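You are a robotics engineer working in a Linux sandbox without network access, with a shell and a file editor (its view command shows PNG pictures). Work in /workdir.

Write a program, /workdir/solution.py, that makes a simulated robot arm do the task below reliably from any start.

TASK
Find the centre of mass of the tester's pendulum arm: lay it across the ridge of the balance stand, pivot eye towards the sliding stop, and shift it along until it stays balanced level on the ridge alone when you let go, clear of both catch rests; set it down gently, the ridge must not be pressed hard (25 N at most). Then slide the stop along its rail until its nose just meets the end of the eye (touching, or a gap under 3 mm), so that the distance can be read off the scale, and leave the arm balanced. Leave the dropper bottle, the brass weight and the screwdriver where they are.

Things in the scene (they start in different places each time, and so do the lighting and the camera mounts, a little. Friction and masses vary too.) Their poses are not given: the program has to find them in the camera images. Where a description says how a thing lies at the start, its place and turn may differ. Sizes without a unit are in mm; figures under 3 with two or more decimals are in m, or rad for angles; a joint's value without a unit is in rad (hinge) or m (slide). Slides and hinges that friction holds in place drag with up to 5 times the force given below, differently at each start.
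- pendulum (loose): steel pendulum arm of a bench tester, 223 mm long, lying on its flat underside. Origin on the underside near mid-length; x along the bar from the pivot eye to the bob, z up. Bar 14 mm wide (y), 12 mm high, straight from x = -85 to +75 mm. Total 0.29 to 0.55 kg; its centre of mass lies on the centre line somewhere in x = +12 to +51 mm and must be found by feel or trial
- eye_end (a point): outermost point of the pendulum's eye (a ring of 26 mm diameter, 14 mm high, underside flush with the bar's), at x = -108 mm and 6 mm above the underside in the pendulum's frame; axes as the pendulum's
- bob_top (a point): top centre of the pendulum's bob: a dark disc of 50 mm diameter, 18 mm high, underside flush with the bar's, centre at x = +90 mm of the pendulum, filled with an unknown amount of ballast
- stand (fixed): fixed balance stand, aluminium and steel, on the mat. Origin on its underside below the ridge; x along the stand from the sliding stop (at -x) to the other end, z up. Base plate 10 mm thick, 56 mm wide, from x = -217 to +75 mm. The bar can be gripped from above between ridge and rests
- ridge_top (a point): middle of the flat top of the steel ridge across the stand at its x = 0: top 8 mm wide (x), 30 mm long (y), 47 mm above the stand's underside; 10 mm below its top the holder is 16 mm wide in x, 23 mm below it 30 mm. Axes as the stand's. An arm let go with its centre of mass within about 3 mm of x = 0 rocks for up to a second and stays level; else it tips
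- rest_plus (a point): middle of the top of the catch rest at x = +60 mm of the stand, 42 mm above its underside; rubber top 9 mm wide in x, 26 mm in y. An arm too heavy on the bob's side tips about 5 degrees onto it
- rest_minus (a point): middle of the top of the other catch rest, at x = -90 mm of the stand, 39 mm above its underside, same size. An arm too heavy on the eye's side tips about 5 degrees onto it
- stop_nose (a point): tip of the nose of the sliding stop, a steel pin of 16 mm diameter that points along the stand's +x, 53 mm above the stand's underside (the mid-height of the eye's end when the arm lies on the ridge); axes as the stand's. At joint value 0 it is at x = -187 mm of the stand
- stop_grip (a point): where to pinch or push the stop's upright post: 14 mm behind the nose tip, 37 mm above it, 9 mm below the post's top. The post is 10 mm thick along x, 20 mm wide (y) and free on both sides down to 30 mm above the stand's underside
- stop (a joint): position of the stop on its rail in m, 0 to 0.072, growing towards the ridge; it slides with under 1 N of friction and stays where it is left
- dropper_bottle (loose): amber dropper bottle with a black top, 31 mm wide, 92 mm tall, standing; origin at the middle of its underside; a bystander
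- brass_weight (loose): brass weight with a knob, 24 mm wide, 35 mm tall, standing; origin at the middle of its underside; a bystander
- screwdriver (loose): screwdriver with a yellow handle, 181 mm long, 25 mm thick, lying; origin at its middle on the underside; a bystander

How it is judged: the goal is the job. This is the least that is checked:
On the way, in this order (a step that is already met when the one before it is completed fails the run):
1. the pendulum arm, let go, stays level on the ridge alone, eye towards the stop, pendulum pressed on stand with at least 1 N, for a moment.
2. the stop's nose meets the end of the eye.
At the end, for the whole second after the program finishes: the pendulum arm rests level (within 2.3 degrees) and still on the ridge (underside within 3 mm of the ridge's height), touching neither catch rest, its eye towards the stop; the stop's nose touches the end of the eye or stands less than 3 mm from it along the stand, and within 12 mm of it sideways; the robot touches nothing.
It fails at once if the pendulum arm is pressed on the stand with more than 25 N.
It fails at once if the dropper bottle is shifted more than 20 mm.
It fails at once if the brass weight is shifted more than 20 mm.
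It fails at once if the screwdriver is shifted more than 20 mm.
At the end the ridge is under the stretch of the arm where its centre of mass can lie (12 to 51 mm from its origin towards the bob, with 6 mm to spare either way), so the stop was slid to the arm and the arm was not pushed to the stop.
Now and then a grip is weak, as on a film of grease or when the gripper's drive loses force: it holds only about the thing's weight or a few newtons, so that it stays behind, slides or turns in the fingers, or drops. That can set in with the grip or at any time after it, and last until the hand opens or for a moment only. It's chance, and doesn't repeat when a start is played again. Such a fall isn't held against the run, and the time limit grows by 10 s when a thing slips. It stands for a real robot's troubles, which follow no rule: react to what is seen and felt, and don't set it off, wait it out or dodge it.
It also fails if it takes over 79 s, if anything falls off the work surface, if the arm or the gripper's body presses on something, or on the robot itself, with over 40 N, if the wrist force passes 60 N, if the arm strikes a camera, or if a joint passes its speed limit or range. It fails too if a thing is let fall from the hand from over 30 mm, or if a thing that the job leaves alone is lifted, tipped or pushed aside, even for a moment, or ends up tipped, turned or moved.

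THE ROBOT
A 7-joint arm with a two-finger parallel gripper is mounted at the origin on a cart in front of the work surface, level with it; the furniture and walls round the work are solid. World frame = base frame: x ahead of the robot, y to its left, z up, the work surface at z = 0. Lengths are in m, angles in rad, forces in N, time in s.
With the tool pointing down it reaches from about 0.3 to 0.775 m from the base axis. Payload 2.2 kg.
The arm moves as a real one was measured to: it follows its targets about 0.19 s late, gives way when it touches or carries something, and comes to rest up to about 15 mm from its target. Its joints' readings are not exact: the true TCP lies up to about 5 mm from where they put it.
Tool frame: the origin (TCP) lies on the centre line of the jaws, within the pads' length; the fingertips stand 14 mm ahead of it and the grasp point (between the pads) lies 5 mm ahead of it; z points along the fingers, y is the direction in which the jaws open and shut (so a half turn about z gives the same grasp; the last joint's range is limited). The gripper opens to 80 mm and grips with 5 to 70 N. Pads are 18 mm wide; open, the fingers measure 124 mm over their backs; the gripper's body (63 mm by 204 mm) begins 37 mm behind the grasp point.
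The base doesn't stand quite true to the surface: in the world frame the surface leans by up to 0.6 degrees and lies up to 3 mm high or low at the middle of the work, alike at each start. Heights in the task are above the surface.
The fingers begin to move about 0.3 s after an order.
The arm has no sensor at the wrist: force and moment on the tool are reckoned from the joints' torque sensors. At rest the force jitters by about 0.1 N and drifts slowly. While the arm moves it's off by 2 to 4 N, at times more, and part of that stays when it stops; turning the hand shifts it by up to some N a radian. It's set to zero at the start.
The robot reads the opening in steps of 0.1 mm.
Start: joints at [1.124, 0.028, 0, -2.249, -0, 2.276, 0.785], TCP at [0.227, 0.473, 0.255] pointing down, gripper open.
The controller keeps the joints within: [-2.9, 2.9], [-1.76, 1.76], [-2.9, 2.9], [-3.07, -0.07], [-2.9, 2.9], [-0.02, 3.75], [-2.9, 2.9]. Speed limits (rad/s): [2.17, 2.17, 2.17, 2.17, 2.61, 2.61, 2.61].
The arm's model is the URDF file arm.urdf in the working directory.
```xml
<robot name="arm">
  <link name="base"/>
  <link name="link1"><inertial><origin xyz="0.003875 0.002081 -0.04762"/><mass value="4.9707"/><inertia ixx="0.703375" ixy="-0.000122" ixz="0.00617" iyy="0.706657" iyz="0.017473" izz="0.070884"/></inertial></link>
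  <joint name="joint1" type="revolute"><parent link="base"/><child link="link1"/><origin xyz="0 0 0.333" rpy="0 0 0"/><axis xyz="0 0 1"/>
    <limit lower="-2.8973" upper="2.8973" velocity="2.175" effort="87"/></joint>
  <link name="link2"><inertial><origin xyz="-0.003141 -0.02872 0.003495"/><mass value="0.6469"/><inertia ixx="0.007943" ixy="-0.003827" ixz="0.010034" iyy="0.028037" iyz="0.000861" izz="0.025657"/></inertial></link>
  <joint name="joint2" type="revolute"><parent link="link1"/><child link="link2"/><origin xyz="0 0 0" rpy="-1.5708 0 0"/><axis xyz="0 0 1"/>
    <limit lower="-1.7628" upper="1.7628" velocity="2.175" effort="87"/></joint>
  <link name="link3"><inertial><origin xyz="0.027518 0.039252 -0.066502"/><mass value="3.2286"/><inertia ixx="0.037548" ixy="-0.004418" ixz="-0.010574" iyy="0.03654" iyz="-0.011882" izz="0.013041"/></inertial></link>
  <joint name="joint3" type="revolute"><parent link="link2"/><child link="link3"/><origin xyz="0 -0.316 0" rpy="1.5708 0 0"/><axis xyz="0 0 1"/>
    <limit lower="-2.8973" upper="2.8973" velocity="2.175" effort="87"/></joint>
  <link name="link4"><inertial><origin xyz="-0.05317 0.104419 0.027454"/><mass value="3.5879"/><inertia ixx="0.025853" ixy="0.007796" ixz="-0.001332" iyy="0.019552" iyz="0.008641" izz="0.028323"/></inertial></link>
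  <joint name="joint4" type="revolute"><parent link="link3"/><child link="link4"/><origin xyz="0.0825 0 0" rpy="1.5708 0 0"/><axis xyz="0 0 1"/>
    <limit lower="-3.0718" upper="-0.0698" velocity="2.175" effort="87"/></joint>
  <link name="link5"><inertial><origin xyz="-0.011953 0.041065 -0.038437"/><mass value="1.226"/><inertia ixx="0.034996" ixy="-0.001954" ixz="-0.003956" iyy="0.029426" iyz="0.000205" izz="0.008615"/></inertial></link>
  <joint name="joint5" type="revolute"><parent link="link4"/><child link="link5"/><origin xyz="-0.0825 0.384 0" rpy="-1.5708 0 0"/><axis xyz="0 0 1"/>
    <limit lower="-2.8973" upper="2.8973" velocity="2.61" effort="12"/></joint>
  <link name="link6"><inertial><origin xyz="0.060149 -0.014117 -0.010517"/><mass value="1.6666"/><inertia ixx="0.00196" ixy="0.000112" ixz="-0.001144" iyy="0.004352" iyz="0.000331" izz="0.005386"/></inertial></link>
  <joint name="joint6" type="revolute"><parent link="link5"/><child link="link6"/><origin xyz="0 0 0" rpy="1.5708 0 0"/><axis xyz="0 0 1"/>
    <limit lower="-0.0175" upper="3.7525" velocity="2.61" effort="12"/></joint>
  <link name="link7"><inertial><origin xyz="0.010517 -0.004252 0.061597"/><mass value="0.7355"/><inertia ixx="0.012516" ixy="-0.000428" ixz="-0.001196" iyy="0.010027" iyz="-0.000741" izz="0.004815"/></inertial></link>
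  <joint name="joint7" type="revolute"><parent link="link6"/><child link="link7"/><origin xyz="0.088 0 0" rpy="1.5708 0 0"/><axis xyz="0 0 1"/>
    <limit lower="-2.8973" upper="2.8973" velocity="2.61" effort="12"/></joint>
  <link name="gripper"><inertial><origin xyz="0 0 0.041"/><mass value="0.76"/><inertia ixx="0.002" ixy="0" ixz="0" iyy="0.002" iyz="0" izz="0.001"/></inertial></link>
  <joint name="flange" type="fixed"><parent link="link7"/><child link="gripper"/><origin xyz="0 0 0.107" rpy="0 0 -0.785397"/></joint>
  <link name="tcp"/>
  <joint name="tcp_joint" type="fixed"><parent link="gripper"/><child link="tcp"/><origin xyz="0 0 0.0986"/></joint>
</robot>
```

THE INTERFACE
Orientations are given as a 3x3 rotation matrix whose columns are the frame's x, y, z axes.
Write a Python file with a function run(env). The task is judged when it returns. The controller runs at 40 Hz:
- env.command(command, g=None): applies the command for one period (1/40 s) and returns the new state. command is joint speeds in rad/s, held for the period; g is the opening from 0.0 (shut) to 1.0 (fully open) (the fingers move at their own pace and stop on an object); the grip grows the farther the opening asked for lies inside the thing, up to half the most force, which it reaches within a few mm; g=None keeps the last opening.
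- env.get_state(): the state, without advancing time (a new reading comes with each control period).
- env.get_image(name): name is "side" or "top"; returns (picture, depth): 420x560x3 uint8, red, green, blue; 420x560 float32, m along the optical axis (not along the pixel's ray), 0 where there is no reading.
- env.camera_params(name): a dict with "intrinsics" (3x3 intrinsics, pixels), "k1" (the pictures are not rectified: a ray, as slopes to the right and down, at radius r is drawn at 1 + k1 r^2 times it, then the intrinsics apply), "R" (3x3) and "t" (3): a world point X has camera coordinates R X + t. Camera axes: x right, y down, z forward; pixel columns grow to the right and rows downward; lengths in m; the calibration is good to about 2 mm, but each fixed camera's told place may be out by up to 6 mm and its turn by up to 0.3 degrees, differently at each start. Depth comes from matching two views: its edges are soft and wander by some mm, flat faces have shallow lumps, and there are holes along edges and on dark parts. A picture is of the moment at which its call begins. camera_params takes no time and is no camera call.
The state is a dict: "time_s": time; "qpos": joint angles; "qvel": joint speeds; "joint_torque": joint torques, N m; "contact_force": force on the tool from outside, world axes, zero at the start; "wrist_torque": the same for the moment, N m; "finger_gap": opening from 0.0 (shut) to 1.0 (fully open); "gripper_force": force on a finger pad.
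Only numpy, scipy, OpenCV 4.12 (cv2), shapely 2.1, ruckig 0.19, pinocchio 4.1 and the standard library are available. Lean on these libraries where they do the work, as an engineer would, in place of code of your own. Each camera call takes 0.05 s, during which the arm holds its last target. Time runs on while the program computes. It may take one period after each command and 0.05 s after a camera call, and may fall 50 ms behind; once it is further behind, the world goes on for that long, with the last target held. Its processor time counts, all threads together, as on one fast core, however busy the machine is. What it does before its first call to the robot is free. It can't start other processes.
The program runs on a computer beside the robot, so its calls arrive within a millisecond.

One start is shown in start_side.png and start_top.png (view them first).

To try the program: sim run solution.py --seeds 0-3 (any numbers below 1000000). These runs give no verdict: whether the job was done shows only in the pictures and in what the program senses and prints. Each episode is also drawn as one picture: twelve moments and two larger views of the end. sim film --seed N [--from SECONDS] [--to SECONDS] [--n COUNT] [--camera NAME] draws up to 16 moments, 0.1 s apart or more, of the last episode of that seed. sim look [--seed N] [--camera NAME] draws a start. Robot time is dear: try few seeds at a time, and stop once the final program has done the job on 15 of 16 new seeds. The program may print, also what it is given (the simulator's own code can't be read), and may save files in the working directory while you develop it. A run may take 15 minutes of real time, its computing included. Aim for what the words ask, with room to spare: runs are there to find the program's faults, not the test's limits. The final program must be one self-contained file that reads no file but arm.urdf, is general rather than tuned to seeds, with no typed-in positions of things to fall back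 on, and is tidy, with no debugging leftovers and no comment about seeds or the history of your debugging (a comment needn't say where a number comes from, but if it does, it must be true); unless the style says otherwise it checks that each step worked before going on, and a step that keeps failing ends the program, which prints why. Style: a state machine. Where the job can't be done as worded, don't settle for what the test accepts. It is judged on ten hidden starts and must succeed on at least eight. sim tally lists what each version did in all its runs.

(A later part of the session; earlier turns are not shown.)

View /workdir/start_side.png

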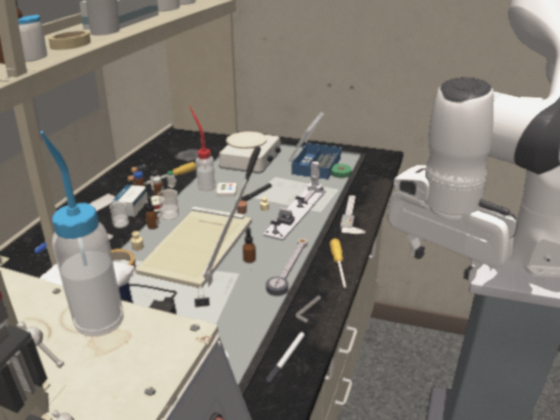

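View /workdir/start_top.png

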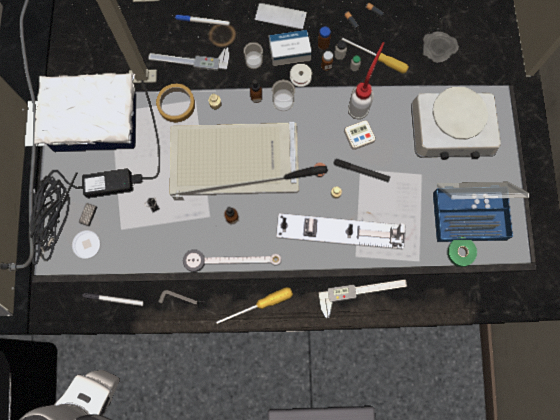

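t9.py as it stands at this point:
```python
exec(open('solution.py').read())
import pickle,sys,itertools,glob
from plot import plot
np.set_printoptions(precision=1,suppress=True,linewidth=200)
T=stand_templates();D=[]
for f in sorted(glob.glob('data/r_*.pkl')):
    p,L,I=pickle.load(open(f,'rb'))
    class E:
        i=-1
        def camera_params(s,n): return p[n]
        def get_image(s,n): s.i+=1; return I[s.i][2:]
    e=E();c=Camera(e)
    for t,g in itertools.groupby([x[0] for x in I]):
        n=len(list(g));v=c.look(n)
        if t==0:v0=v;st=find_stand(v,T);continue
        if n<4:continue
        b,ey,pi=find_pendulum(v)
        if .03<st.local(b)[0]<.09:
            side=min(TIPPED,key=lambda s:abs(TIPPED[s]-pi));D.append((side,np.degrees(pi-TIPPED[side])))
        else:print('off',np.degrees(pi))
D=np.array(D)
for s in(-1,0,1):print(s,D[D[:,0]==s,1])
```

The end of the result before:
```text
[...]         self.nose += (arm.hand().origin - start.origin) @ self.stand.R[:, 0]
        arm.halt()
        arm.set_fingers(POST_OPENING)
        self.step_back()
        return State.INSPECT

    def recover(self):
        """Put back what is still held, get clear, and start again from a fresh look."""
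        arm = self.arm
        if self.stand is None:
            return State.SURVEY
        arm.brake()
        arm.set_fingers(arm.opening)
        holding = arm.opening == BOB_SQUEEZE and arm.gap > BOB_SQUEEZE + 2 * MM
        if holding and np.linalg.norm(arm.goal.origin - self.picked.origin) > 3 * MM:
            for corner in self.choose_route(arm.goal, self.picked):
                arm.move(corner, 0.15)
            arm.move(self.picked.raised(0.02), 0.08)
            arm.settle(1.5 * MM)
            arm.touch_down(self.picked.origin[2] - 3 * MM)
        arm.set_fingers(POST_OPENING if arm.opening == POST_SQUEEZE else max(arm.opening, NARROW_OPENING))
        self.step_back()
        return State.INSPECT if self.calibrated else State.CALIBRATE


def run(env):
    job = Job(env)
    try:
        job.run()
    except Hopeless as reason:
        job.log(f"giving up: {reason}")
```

```bash
cd /workdir && time sim run solution.py --seeds 106-107 2>&1 | tail -40
```

```text
seed 106: ran (35.28 s, 0.33 s of it while the program computed)
  peaks (forces smoothed over 0.04 s; joint_speed as a share of its limit): {'wrist_N': 5.74, 'joint_speed': 0.58}
  printed:
     14.9 s  with x = 30.6 mm on the ridge it tips towards the eye
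     23.6 s  balanced with x = 19.8 mm on the ridge; the nose is 50.4 mm from the eye
     33.8 s  balanced with x = 20.0 mm on the ridge; the nose is 1.3 mm from the eye
     33.8 s  done: the arm is balanced and the stop meets its eye
seed 107: ran (33.52 s, 0.38 s of it while the program computed)
  peaks (forces smoothed over 0.04 s; joint_speed as a share of its limit): {'wrist_N': 11.99, 'joint_speed': 0.58}
  printed:
     15.3 s  with x = 30.7 mm on the ridge it tips towards the bob
     23.2 s  balanced with x = 42.4 mm on the ridge; the nose is 31.7 mm from the eye
     32.0 s  balanced with x = 42.4 mm on the ridge; the nose is 1.3 mm from the eye
     32.0 s  done: the arm is balanced and the stop meets its eye
seed 106 drawn, picture: /workdir/pics/film_60_106.png
seed 107 drawn, picture: /workdir/pics/film_60_107.png
2 run

real	0m42.326s
user	0m0.018s
sys	0m0.015s
```

```bash
cd /workdir && md5sum solution.py; sim run solution.py --seeds 200-207 2>&1 | tee b200.txt
```

```text
d507d759443cffa05e091222edef8eb1  solution.py
seed 200: ran (26.08 s, 0.48 s of it while the program computed)
  peaks (forces smoothed over 0.04 s; joint_speed as a share of its limit): {'wrist_N': 7.78, 'joint_speed': 0.6}
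  printed:
     15.4 s  balanced with x = 31.0 mm on the ridge; the nose is 43.0 mm from the eye
     24.6 s  balanced with x = 31.0 mm on the ridge; the nose is 1.0 mm from the eye
     24.6 s  done: the arm is balanced and the stop meets its eye
seed 201: ran (32.83 s, 0.33 s of it while the program computed)
  peaks (forces smoothed over 0.04 s; joint_speed as a share of its limit): {'wrist_N': 9.64, 'joint_speed': 0.58}
  printed:
     14.8 s  with x = 31.2 mm on the ridge it tips towards the bob
     22.7 s  balanced with x = 42.7 mm on the ridge; the nose is 29.1 mm from the eye
     31.3 s  balanced with x = 42.7 mm on the ridge; the nose is 1.3 mm from the eye
     31.3 s  done: the arm is balanced and the stop meets its eye
seed 202: ran (50.98 s, 0.28 s of it while the program computed)
  peaks (forces smoothed over 0.04 s; joint_speed as a share of its limit): {'wrist_N': 9.92, 'joint_speed': 0.58}
  printed:
     15.6 s  with x = 29.7 mm on the ridge it tips towards the bob
     23.8 s  with x = 41.5 mm on the ridge it tips towards the bob
     31.4 s  with x = 47.3 mm on the ridge it tips towards the eye
     40.1 s  balanced with x = 44.9 mm on the ridge; the nose is 30.6 mm from the eye
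     49.5 s  balanced with x = 44.9 mm on the ridge; the nose is 1.2 mm from the eye
     49.5 s  done: the arm is balanced and the stop meets its eye
seed 203: ran (48.38 s, 0.38 s of it while the program computed)
  peaks (forces smoothed over 0.04 s; joint_speed as a share of its limit): {'wrist_N': 12.06, 'joint_speed': 0.59}
  printed:
     14.9 s  with x = 32.0 mm on the ridge it tips towards the bob
     19.1 s  CARRY failed: the bob is not between the fingers
     22.4 s  with x = 36.4 mm on the ridge it tips towards the bob
     26.5 s  CARRY failed: the bob is not between the fingers
     29.8 s  with x = 41.7 mm on the ridge it tips towards the bob
     37.7 s  balanced with x = 48.6 mm on the ridge; the nose is 28.3 mm from the eye
     46.9 s  balanced with x = 48.4 mm on the ridge; the nose is 1.2 mm from the eye
     46.9 s  done: the arm is balanced and the stop meets its eye
seed 204: ran (33.74 s, 0.49 s of it while the program computed)
  peaks (forces smoothed over 0.04 s; joint_speed as a share of its limit): {'wrist_N': 9.46, 'joint_speed': 0.59}
  printed:
     14.9 s  with x = 30.4 mm on the ridge it tips towards the bob
     22.9 s  balanced with x = 41.6 mm on the ridge; the nose is 37.7 mm from the eye
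     32.2 s  balanced with x = 41.8 mm on the ridge; the nose is 0.9 mm from the eye
     32.2 s  done: the arm is balanced and the stop meets its eye
seed 205: ran (34.27 s, 0.54 s of it while the program computed)
  peaks (forces smoothed over 0.04 s; joint_speed as a share of its limit): {'wrist_N': 7.09, 'joint_speed': 0.67}
  printed:
     15.1 s  with x = 30.6 mm on the ridge it tips towards the bob
     23.7 s  balanced with x = 39.8 mm on the ridge; the nose is 36.0 mm from the eye
     32.8 s  balanced with x = 40.8 mm on the ridge; the nose is 0.5 mm from the eye
     32.8 s  done: the arm is balanced and the stop meets its eye
seed 206: ran (41.52 s, 0.34 s of it while the program computed)
  peaks (forces smoothed over 0.04 s; joint_speed as a share of its limit): {'wrist_N': 11.16, 'joint_speed': 0.53}
  printed:
     16.2 s  with x = 31.1 mm on the ridge it tips towards the bob
     24.0 s  with x = 42.5 mm on the ridge it tips towards the eye
     27.8 s  GRASP failed: the bob is not between the fingers
     30.8 s  balanced with x = 38.1 mm on the ridge; the nose is 32.3 mm from the eye
     40.0 s  balanced with x = 38.2 mm on the ridge; the nose is 1.1 mm from the eye
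     40.0 s  done: the arm is balanced and the stop meets its eye
seed 207: ran (34.87 s, 0.49 s of it while the program computed)
  peaks (forces smoothed over 0.04 s; joint_speed as a share of its limit): {'wrist_N': 12.81, 'joint_speed': 0.55}
  printed:
     16.2 s  with x = 30.6 mm on the ridge it tips towards the bob
     24.1 s  balanced with x = 42.2 mm on the ridge; the nose is 28.4 mm from the eye
     33.4 s  balanced with x = 42.1 mm on the ridge; the nose is 1.4 mm from the eye
     33.4 s  done: the arm is balanced and the stop meets its eye
seed 200 drawn, picture: /workdir/pics/film_68_200.png
seed 201 drawn, picture: /workdir/pics/film_68_201.png
seed 202 drawn, picture: /workdir/pics/film_68_202.png
seed 203 drawn, picture: /workdir/pics/film_68_203.png
seed 204 drawn, picture: /workdir/pics/film_68_204.png
seed 205 drawn, picture: /workdir/pics/film_68_205.png
seed 206 drawn, picture: /workdir/pics/film_68_206.png
seed 207 drawn, picture: /workdir/pics/film_68_207.png
8 run
```

```bash
cd /workdir && sim film --seed 203 --from 17.5 --to 21 --n 16 --camera side; sim film --seed 206 --from 26 --to 29.5 --n 16 --camera side
```

View /workdir/pics/film_68_203.png

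```text
picture: /workdir/pics/part_0_203.png
picture: /workdir/pics/part_1_206.png
```

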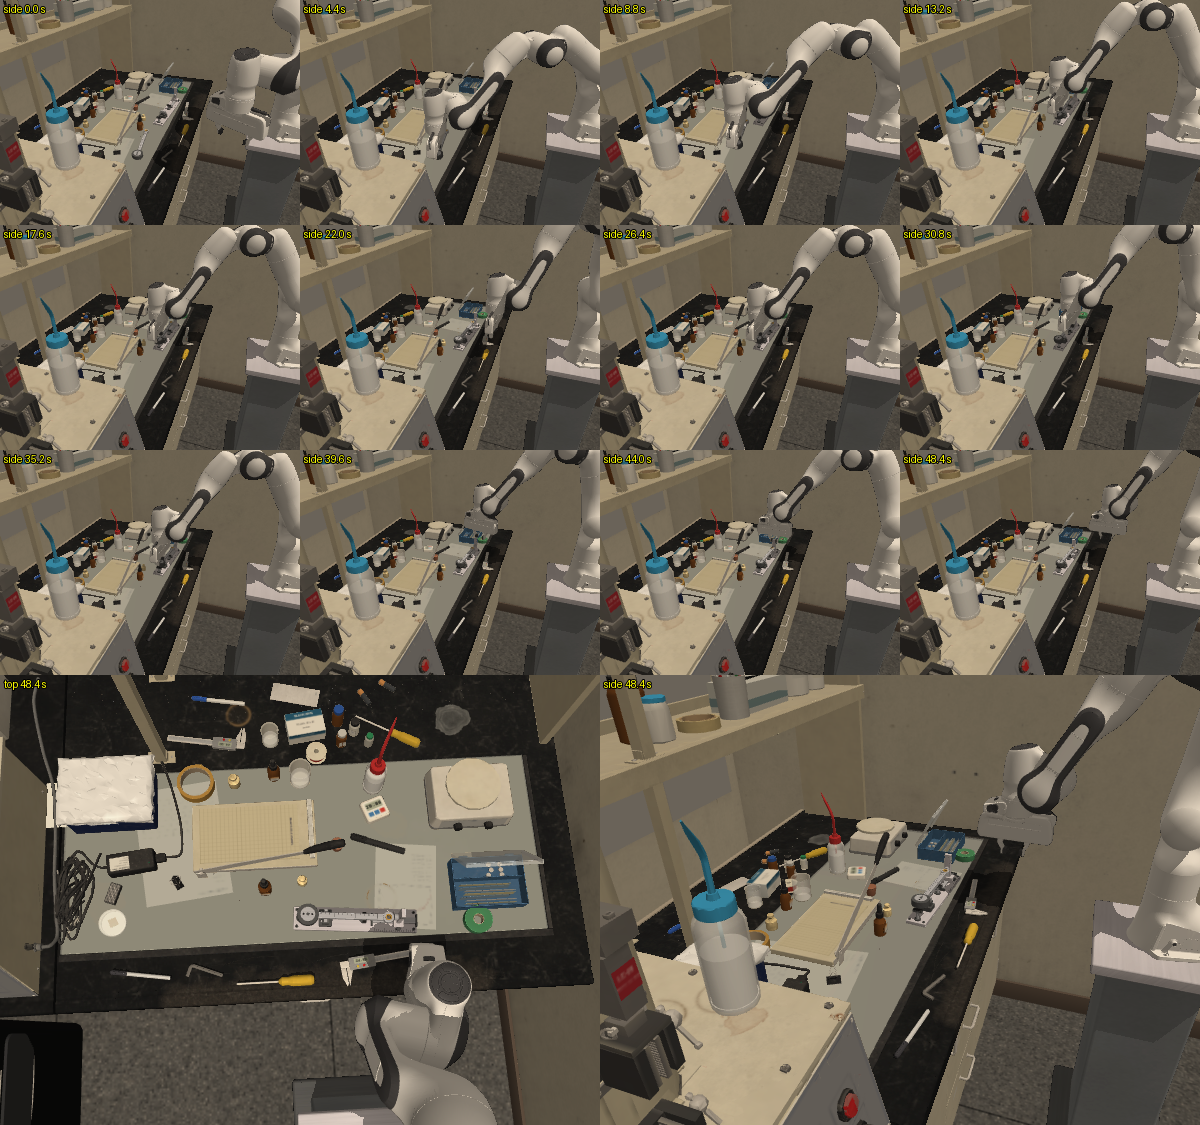

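```bash
cd /workdir && cat rec.py dev_tail.py a3.py; grep -n DBG full.py; sim run dev.py --seeds 203 2>&1 | tail -40;  sim run dev.py --seeds 206 2>&1 | tail -40; ls -t data | head -3
```

```text
import pickle,os
class Rec:
    def __init__(s,env): s.e=env;s.L=[];s.I=[];s.p={n:env.camera_params(n) for n in('top','side')};s.t=0;s.cmd=0;s.extra=lambda:None
    def get_state(s): return s.e.get_state()
    def camera_params(s,n): return s.p[n]
    def command(s,v,g=None):
        st=s.e.command(v,g);s.t=st['time_s'];s.L.append((st,np.array(v),g,s.extra()));return st
    def get_image(s,n):
        r=s.e.get_image(n);s.I.append((s.t,n,r[0],r[1]));return r
    def save(s,tag):
        fn='data/%s_%d.pkl'%(tag,int(abs(s.p['top']['t'][0])*1e7)%1000000);pickle.dump((s.p,s.L,s.I),open(fn,'wb'));print(fn)

_Job=Job
PROBE=False
DROP={}
PUTBACK=()
def run(env):
    import traceback
    np.set_printoptions(suppress=True,linewidth=200)
    class Lazy(Rec):
        def __init__(s,env): s.e=env;s.L=[];s.I=[];s.t=0;s.extra=lambda:None;s.p={}
        def camera_params(s,n): s.p[n]=s.e.camera_params(n);return s.p[n]
        n=None
        def command(s,v,g=None):
            d=DROP.get(int(abs(s.p['top']['t'][0])*1e7)%1000000) if s.p else None
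            if d is not None and s.n is None and a.watch and a.goal.origin[2]>.05 and j.stand.local(a.goal.origin)[0]<d: s.n=6;print('INJECT',a.time,j.stand.local(a.hand().origin))
            if s.n: s.n-=1;g=.7
            return Rec.command(s,v,g)
    r=Lazy(env);j=_Job(r);a=j.arm
    r.extra=lambda:np.r_[Arm.coordinates(a.hand())[:5],Arm.coordinates(a.hand(a.expected))[:5]]
    if PUTBACK:
        orig=j.check_lifted;done=[]
        def cl():
            orig()
            if not done and int(abs(r.p['top']['t'][0])*1e7)%1000000 in PUTBACK:done.append(1);raise StepFailed('injected')
        j.check_lifted=cl
    try:
        j.run()
        if PROBE and j.slides and a.time<62:
            e0=j.stand.local(j.pendulum.at(EYE_END))[0];n0=j.nose;j.nose_goal=e0+.0022;j.slides=0;j.slide_stop();n1=j.nose
            v=j.camera.look(4);side=j.locate_pendulum(v);e1=j.stand.local(j.pendulum.at(EYE_END))[0]
            print('PROBE seen gap %.2f true gap %.2f, seen when touching %.2f side %d'%((e0-n0)*1e3,(n1-n0-e1+e0-LOST_MOTION)*1e3,(e1-find_nose(v,j.stand))*1e3,side))
    except Exception: print(traceback.format_exc())
    print('end',a.time);r.save('r')
from plot import *; import pickle,sys
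p,L,I=pickle.load(open(sys.argv[1],'rb'));t0,t1=(map(float,sys.argv[2:4]) if len(sys.argv)>2 else (0,999))
L=[l for l in L if t0<=l[0]['time_s']<=t1 and l[3] is not None];g=lambda k:np.array([l[0][k] for l in L]);t=g('time_s');h=np.array([l[3] for l in L])
plot(t,[('err',np.clip((h[:,:3]-h[:,5:8])*1e3,-4,4)),('rerr mrad',np.clip((h[:,3:5]-h[:,8:10])*1e3,-20,20)),('z',np.clip(h[:,2],0,.14)*1e3),('F',g('contact_force')),('T',g('wrist_torque')),('grip',np.c_[g('finger_gap')*80,g('gripper_force')])])
750:        self.log(f"DBG grasp {np.degrees([self.grasp.yaw, self.grasp.roll, self.grasp.pitch]).round()} room {room / MM:.1f} com {np.round(np.array(self.com) / MM, 1)} try {self.trial / MM:.1f}")
774:        self.log(f"DBG route {[np.round(np.r_[r.origin, r.yaw], 3).tolist() for r in best[1]]}")
811:        self.log(f"DBG lifted eye {np.round(held.local(eye) / MM, 1)} sag {sag / MM:.1f}")
861:            self.log(f"DBG touch {found / MM:.1f}")
870:        self.log(f"DBG grip {arm.gap / MM:.1f} {arm.state['gripper_force']:.1f} {np.round((arm.hand().origin - target.origin) / MM, 1)}")
905:        self.log(f"DBG down {np.round(self.on_ridge(self.trial).local(self.released.origin) / MM, 1)} gap {arm.gap / MM:.1f}")
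930:        self.log(f"DBG nose {self.nose / MM:.2f} eye {eye_x / MM:.2f} {eye_y / MM:.1f}")
946:        self.log(f"DBG bob {np.round(self.stand.local(bob) / MM, 1)} eye {np.round(self.stand.local(eye) / MM, 1)} pitch {np.degrees(pitch):.1f} dz {(bob[2] - seated_height) / MM:.1f}")
962:        self.log(f"DBG learn {lengthways / MM:.1f} {upwards / MM:.1f}")
989:        self.log(f"DBG post room {[round(clearance(self.bystanders, post.placed(*(post.origin + d * self.stand.R[:, 0])), POST_OPENING) / MM) for d in (0, self.nose_goal - self.nose)]}")
1000:        self.log(f"DBG post {arm.gap / MM:.1f} {arm.state['gripper_force']:.1f} {np.round(post.local(arm.hand().origin) / MM, 1)}")
1017:        self.log(f"DBG slid -> {self.nose / MM:.2f} F {np.round(arm.force, 1)}")
seed 203: ran (33.77 s, 0.33 s of it while the program computed)
  peaks (forces smoothed over 0.04 s; joint_speed as a share of its limit): {'wrist_N': 11.82, 'joint_speed': 0.6}
  printed:
      2.6 s  DBG grasp [0. 0. 0.] room 35.7 com [12. 51.] try 31.5
      5.3 s  DBG touch 1.6
      7.1 s  DBG grip 48.1 35.0 [ 0.4  0.5 -0.4]
      7.1 s  DBG route [[0.598, 0.419, 0.074, 1.719], [0.589, 0.137, 0.074, 1.494]]
      8.6 s  DBG lifted eye [-90.7  -0.5  12. ] sag 1.3
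     12.5 s  DBG down [-0.  -0.3 -0. ] gap 48.1
     14.9 s  DBG bob [59.5 -1.7 63. ] eye [-126.    -1.4   71.8] pitch -4.6 dz 2.5
     14.9 s  DBG learn -0.5 0.0
     14.9 s  with x = 31.8 mm on the ridge it tips towards the bob
     14.9 s  DBG grasp [0. 0. 0.] room 30.4 com [34.3 51. ] try 42.7
     18.6 s  DBG grip 48.1 35.0 [0.3 0.  0.1]
     20.4 s  DBG down [-0.7  0.7  0.3] gap 48.1
     22.9 s  DBG bob [47.1  1.2 66.5] eye [-138.4    1.1   65.4] pitch -1.5 dz 1.5
     22.9 s  DBG learn 0.4 -0.3
     22.9 s  balanced with x = 42.9 mm on the ridge; the nose is 33.9 mm from the eye
     22.9 s  DBG nose -184.84 eye -150.90 -0.3
     22.9 s  DBG post room [50, 50]
     27.8 s  DBG post 19.6 35.0 [ 1.3 -0.5  0. ]
     29.9 s  DBG slid -> -152.04 F [-2.5 -3.8  0.7]
     32.2 s  DBG bob [46.8  1.2 68.2] eye [-138.7    1.2   62.8] pitch -0.2 dz 3.2
     32.2 s  balanced with x = 43.2 mm on the ridge; the nose is 1.3 mm from the eye
     32.2 s  DBG nose -152.50 eye -151.22 0.4
     32.2 s  done: the arm is balanced and the stop meets its eye
    end 32.225
    data/r_688343.pkl
seed 203 drawn, picture: /workdir/pics/film_69_203.png
1 run
  printed:
      2.7 s  DBG grasp [0. 0. 0.] room 11.3 com [12. 51.] try 31.5
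      5.5 s  DBG touch 0.1
      7.3 s  DBG grip 48.3 35.0 [ 0.5  0.4 -0.5]
      7.3 s  DBG route [[0.598, 0.373, 0.074, 1.762], [0.628, 0.373, 0.074, 1.521], [0.628, 0.107, 0.074, 1.521], [0.588, 0.107, 0.074, 1.521]]
      8.8 s  DBG lifted eye [-92.6   0.2  12. ] sag 1.7
     13.8 s  DBG down [ 0.1 -0.5 -1.5] gap 48.3
     16.2 s  DBG bob [60.2 -2.1 62. ] eye [-124.9   -1.4   70.8] pitch -4.6 dz 1.6
     16.2 s  DBG learn 0.1 1.5
     16.2 s  with x = 31.1 mm on the ridge it tips towards the bob
     16.2 s  DBG grasp [-10.   0.   0.] room 12.3 com [33.6 51. ] try 42.3
     19.9 s  DBG grip 48.1 35.0 [ 0.3 -0.   0.1]
     21.7 s  DBG down [-0.6  1.2  0.4] gap 48.1
     24.1 s  DBG bob [45.7  0.6 68.1] eye [-138.7    1.8   50.4] pitch 3.6 dz -1.3
     24.1 s  DBG learn 0.3 -0.4
     24.1 s  with x = 42.4 mm on the ridge it tips towards the eye
     24.1 s  DBG grasp [0. 0. 0.] room 14.7 com [33.6 39.9] try 36.8
     27.7 s  DBG grip 47.5 35.0 [0.2 0.1 0. ]
     30.0 s  DBG down [0.5 0.1 0.4] gap 47.5
     32.4 s  DBG bob [54.7 -0.  61.4] eye [-130.2    0.3   71.4] pitch -5.0 dz 0.6
     32.4 s  DBG learn -0.5 -0.4
     32.4 s  with x = 36.6 mm on the ridge it tips towards the bob
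     32.4 s  DBG grasp [-10.   0.   0.] room 11.0 com [39.1 39.9] try 39.5
     36.0 s  DBG grip 48.0 35.0 [0.3 0.  0. ]
     37.8 s  DBG down [-0.7  1.2  0.4] gap 48.0
     40.2 s  DBG bob [50.   1.  65.5] eye [-135.6    2.    60. ] pitch -0.1 dz 0.5
     40.2 s  DBG learn 0.2 -0.4
     40.2 s  balanced with x = 40.0 mm on the ridge; the nose is 30.4 mm from the eye
     40.2 s  DBG nose -178.42 eye -148.00 1.9
     40.2 s  DBG post room [50, 50]
     44.9 s  DBG post 19.6 35.0 [ 0.9 -0.1  0.4]
     47.0 s  DBG slid -> -149.18 F [-1.  -2.1  2.6]
     49.3 s  DBG bob [50.   1.  65.7] eye [-134.5    1.9   60. ] pitch -0.1 dz 0.7
     49.3 s  balanced with x = 40.0 mm on the ridge; the nose is 1.2 mm from the eye
     49.3 s  DBG nose -149.20 eye -148.01 1.8
     49.3 s  done: the arm is balanced and the stop meets its eye
    end 49.275
    data/r_806794.pkl
seed 206 drawn, picture: /workdir/pics/film_70_206.png
1 run
r_806794.pkl
r_688343.pkl
r_5029.pkl
```

View /workdir/pics/part_0_203.png

```bash
cd /workdir && cat chk.py; cat > g1.py <<'E'
import pickle,glob,numpy as np,os
for f in sorted(glob.glob('data/r_*.pkl'),key=os.path.getmtime):
    p,L,I=pickle.load(open(f,'rb'))
    g=np.array([l[2] if l[2] is not None else -1 for l in L])*80;gap=np.array([l[0]['finger_gap'] for l in L])*80;F=np.array([l[0]['gripper_force'] for l in L])
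    on=np.abs(g-35)<.1;e=np.flatnonzero(np.diff(np.r_[0,on,0]))
    print(f,[ (round(gap[min(a+30,b-1)],1),round(gap[b-1],1),round(F[min(a+30,b-1):b].min())) for a,b in zip(e[::2],e[1::2])])
E
python g1.py | sed 's/np.float64//g'
```

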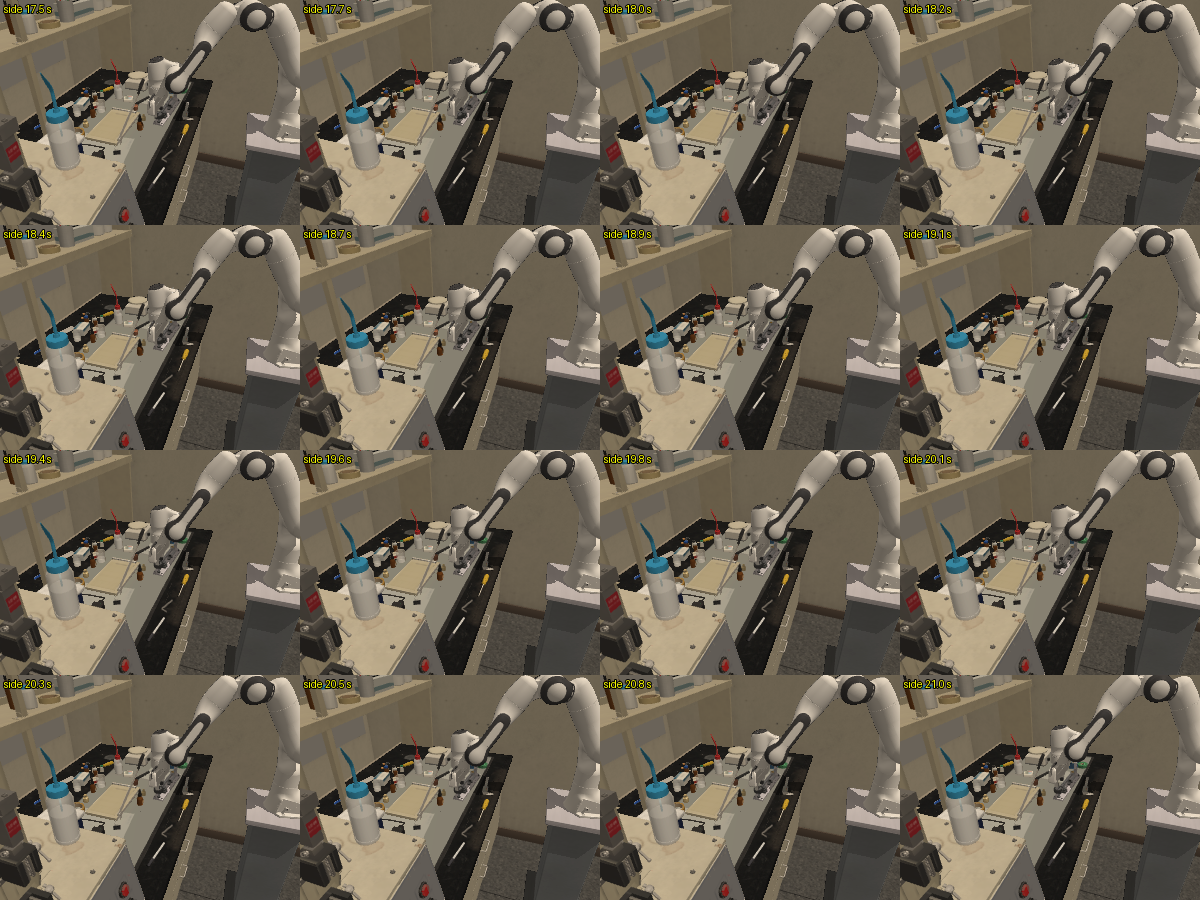

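```text
exec(open('solution.py').read())
import pickle,sys,itertools
T=stand_templates();rows=[]
for f in sys.argv[1:]:
    p,L,I=pickle.load(open(f,'rb'))
    J=I[:4]+I[-4:]
    class E:
        i=-1
        def camera_params(s,n): return p[n]
        def get_image(s,n): s.i+=1; return J[s.i][2:]
    c=Camera(E());v0=c.look(4);v1=c.look(4)
    xs=span(.42,.76,.0015)[::-1];ys=span(-.22,.46,.0015)[::-1]
    uv=c.project(WORLD.at(xs[:,None],ys[None],.02)).astype(np.float32)
    a,b=(cv2.remap(np.mean([x[2] for x in K],0).astype(np.float32),uv,None,cv2.INTER_CUBIC) for K in(J[:4],J[4:]))
    r=np.hstack([b,128+2*(b-a)]).clip(0,255).astype(np.uint8)[...,::-1].copy();cv2.putText(r,f[7:-4],(5,20),0,.6,(0,255,0),2);rows.append(r)
    t=np.array([l[0]['time_s'] for l in L]);gf=np.array([l[0]['gripper_force'] for l in L]);g=np.array([l[2] for l in L]);gap=np.array([l[0]['finger_gap'] for l in L])*80
    k=[i for i in range(4,len(t)-2) if g[i]<.44 and 3<gf[i]<30 and abs(gf[i]-gf[i+1])<3 and abs(gf[i-1]-gf[i])<3]
    print(f,'weak:',[(round(t[i],1),round(gf[i],1),round(gap[i],1)) for i in k[::5]])
if len(rows)%2:rows.append(rows[-1]*0)
cv2.imwrite('pics/m.png',np.vstack([np.hstack(rows[i:i+2]) for i in range(0,len(rows),2)]))
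data/r_146794.pkl []
data/r_775887.pkl [((48.1), (48.1), 35)]
data/r_5029.pkl [((48.1), (48.1), 35), ((48.1), (48.1), 35)]
data/r_688343.pkl [((48.1), (48.1), 35), ((48.1), (48.1), 35)]
data/r_806794.pkl [((48.3), (48.3), 35), ((48.1), (48.1), 35), ((47.5), (47.5), 35), ((48.0), (48.0), 35)]
```

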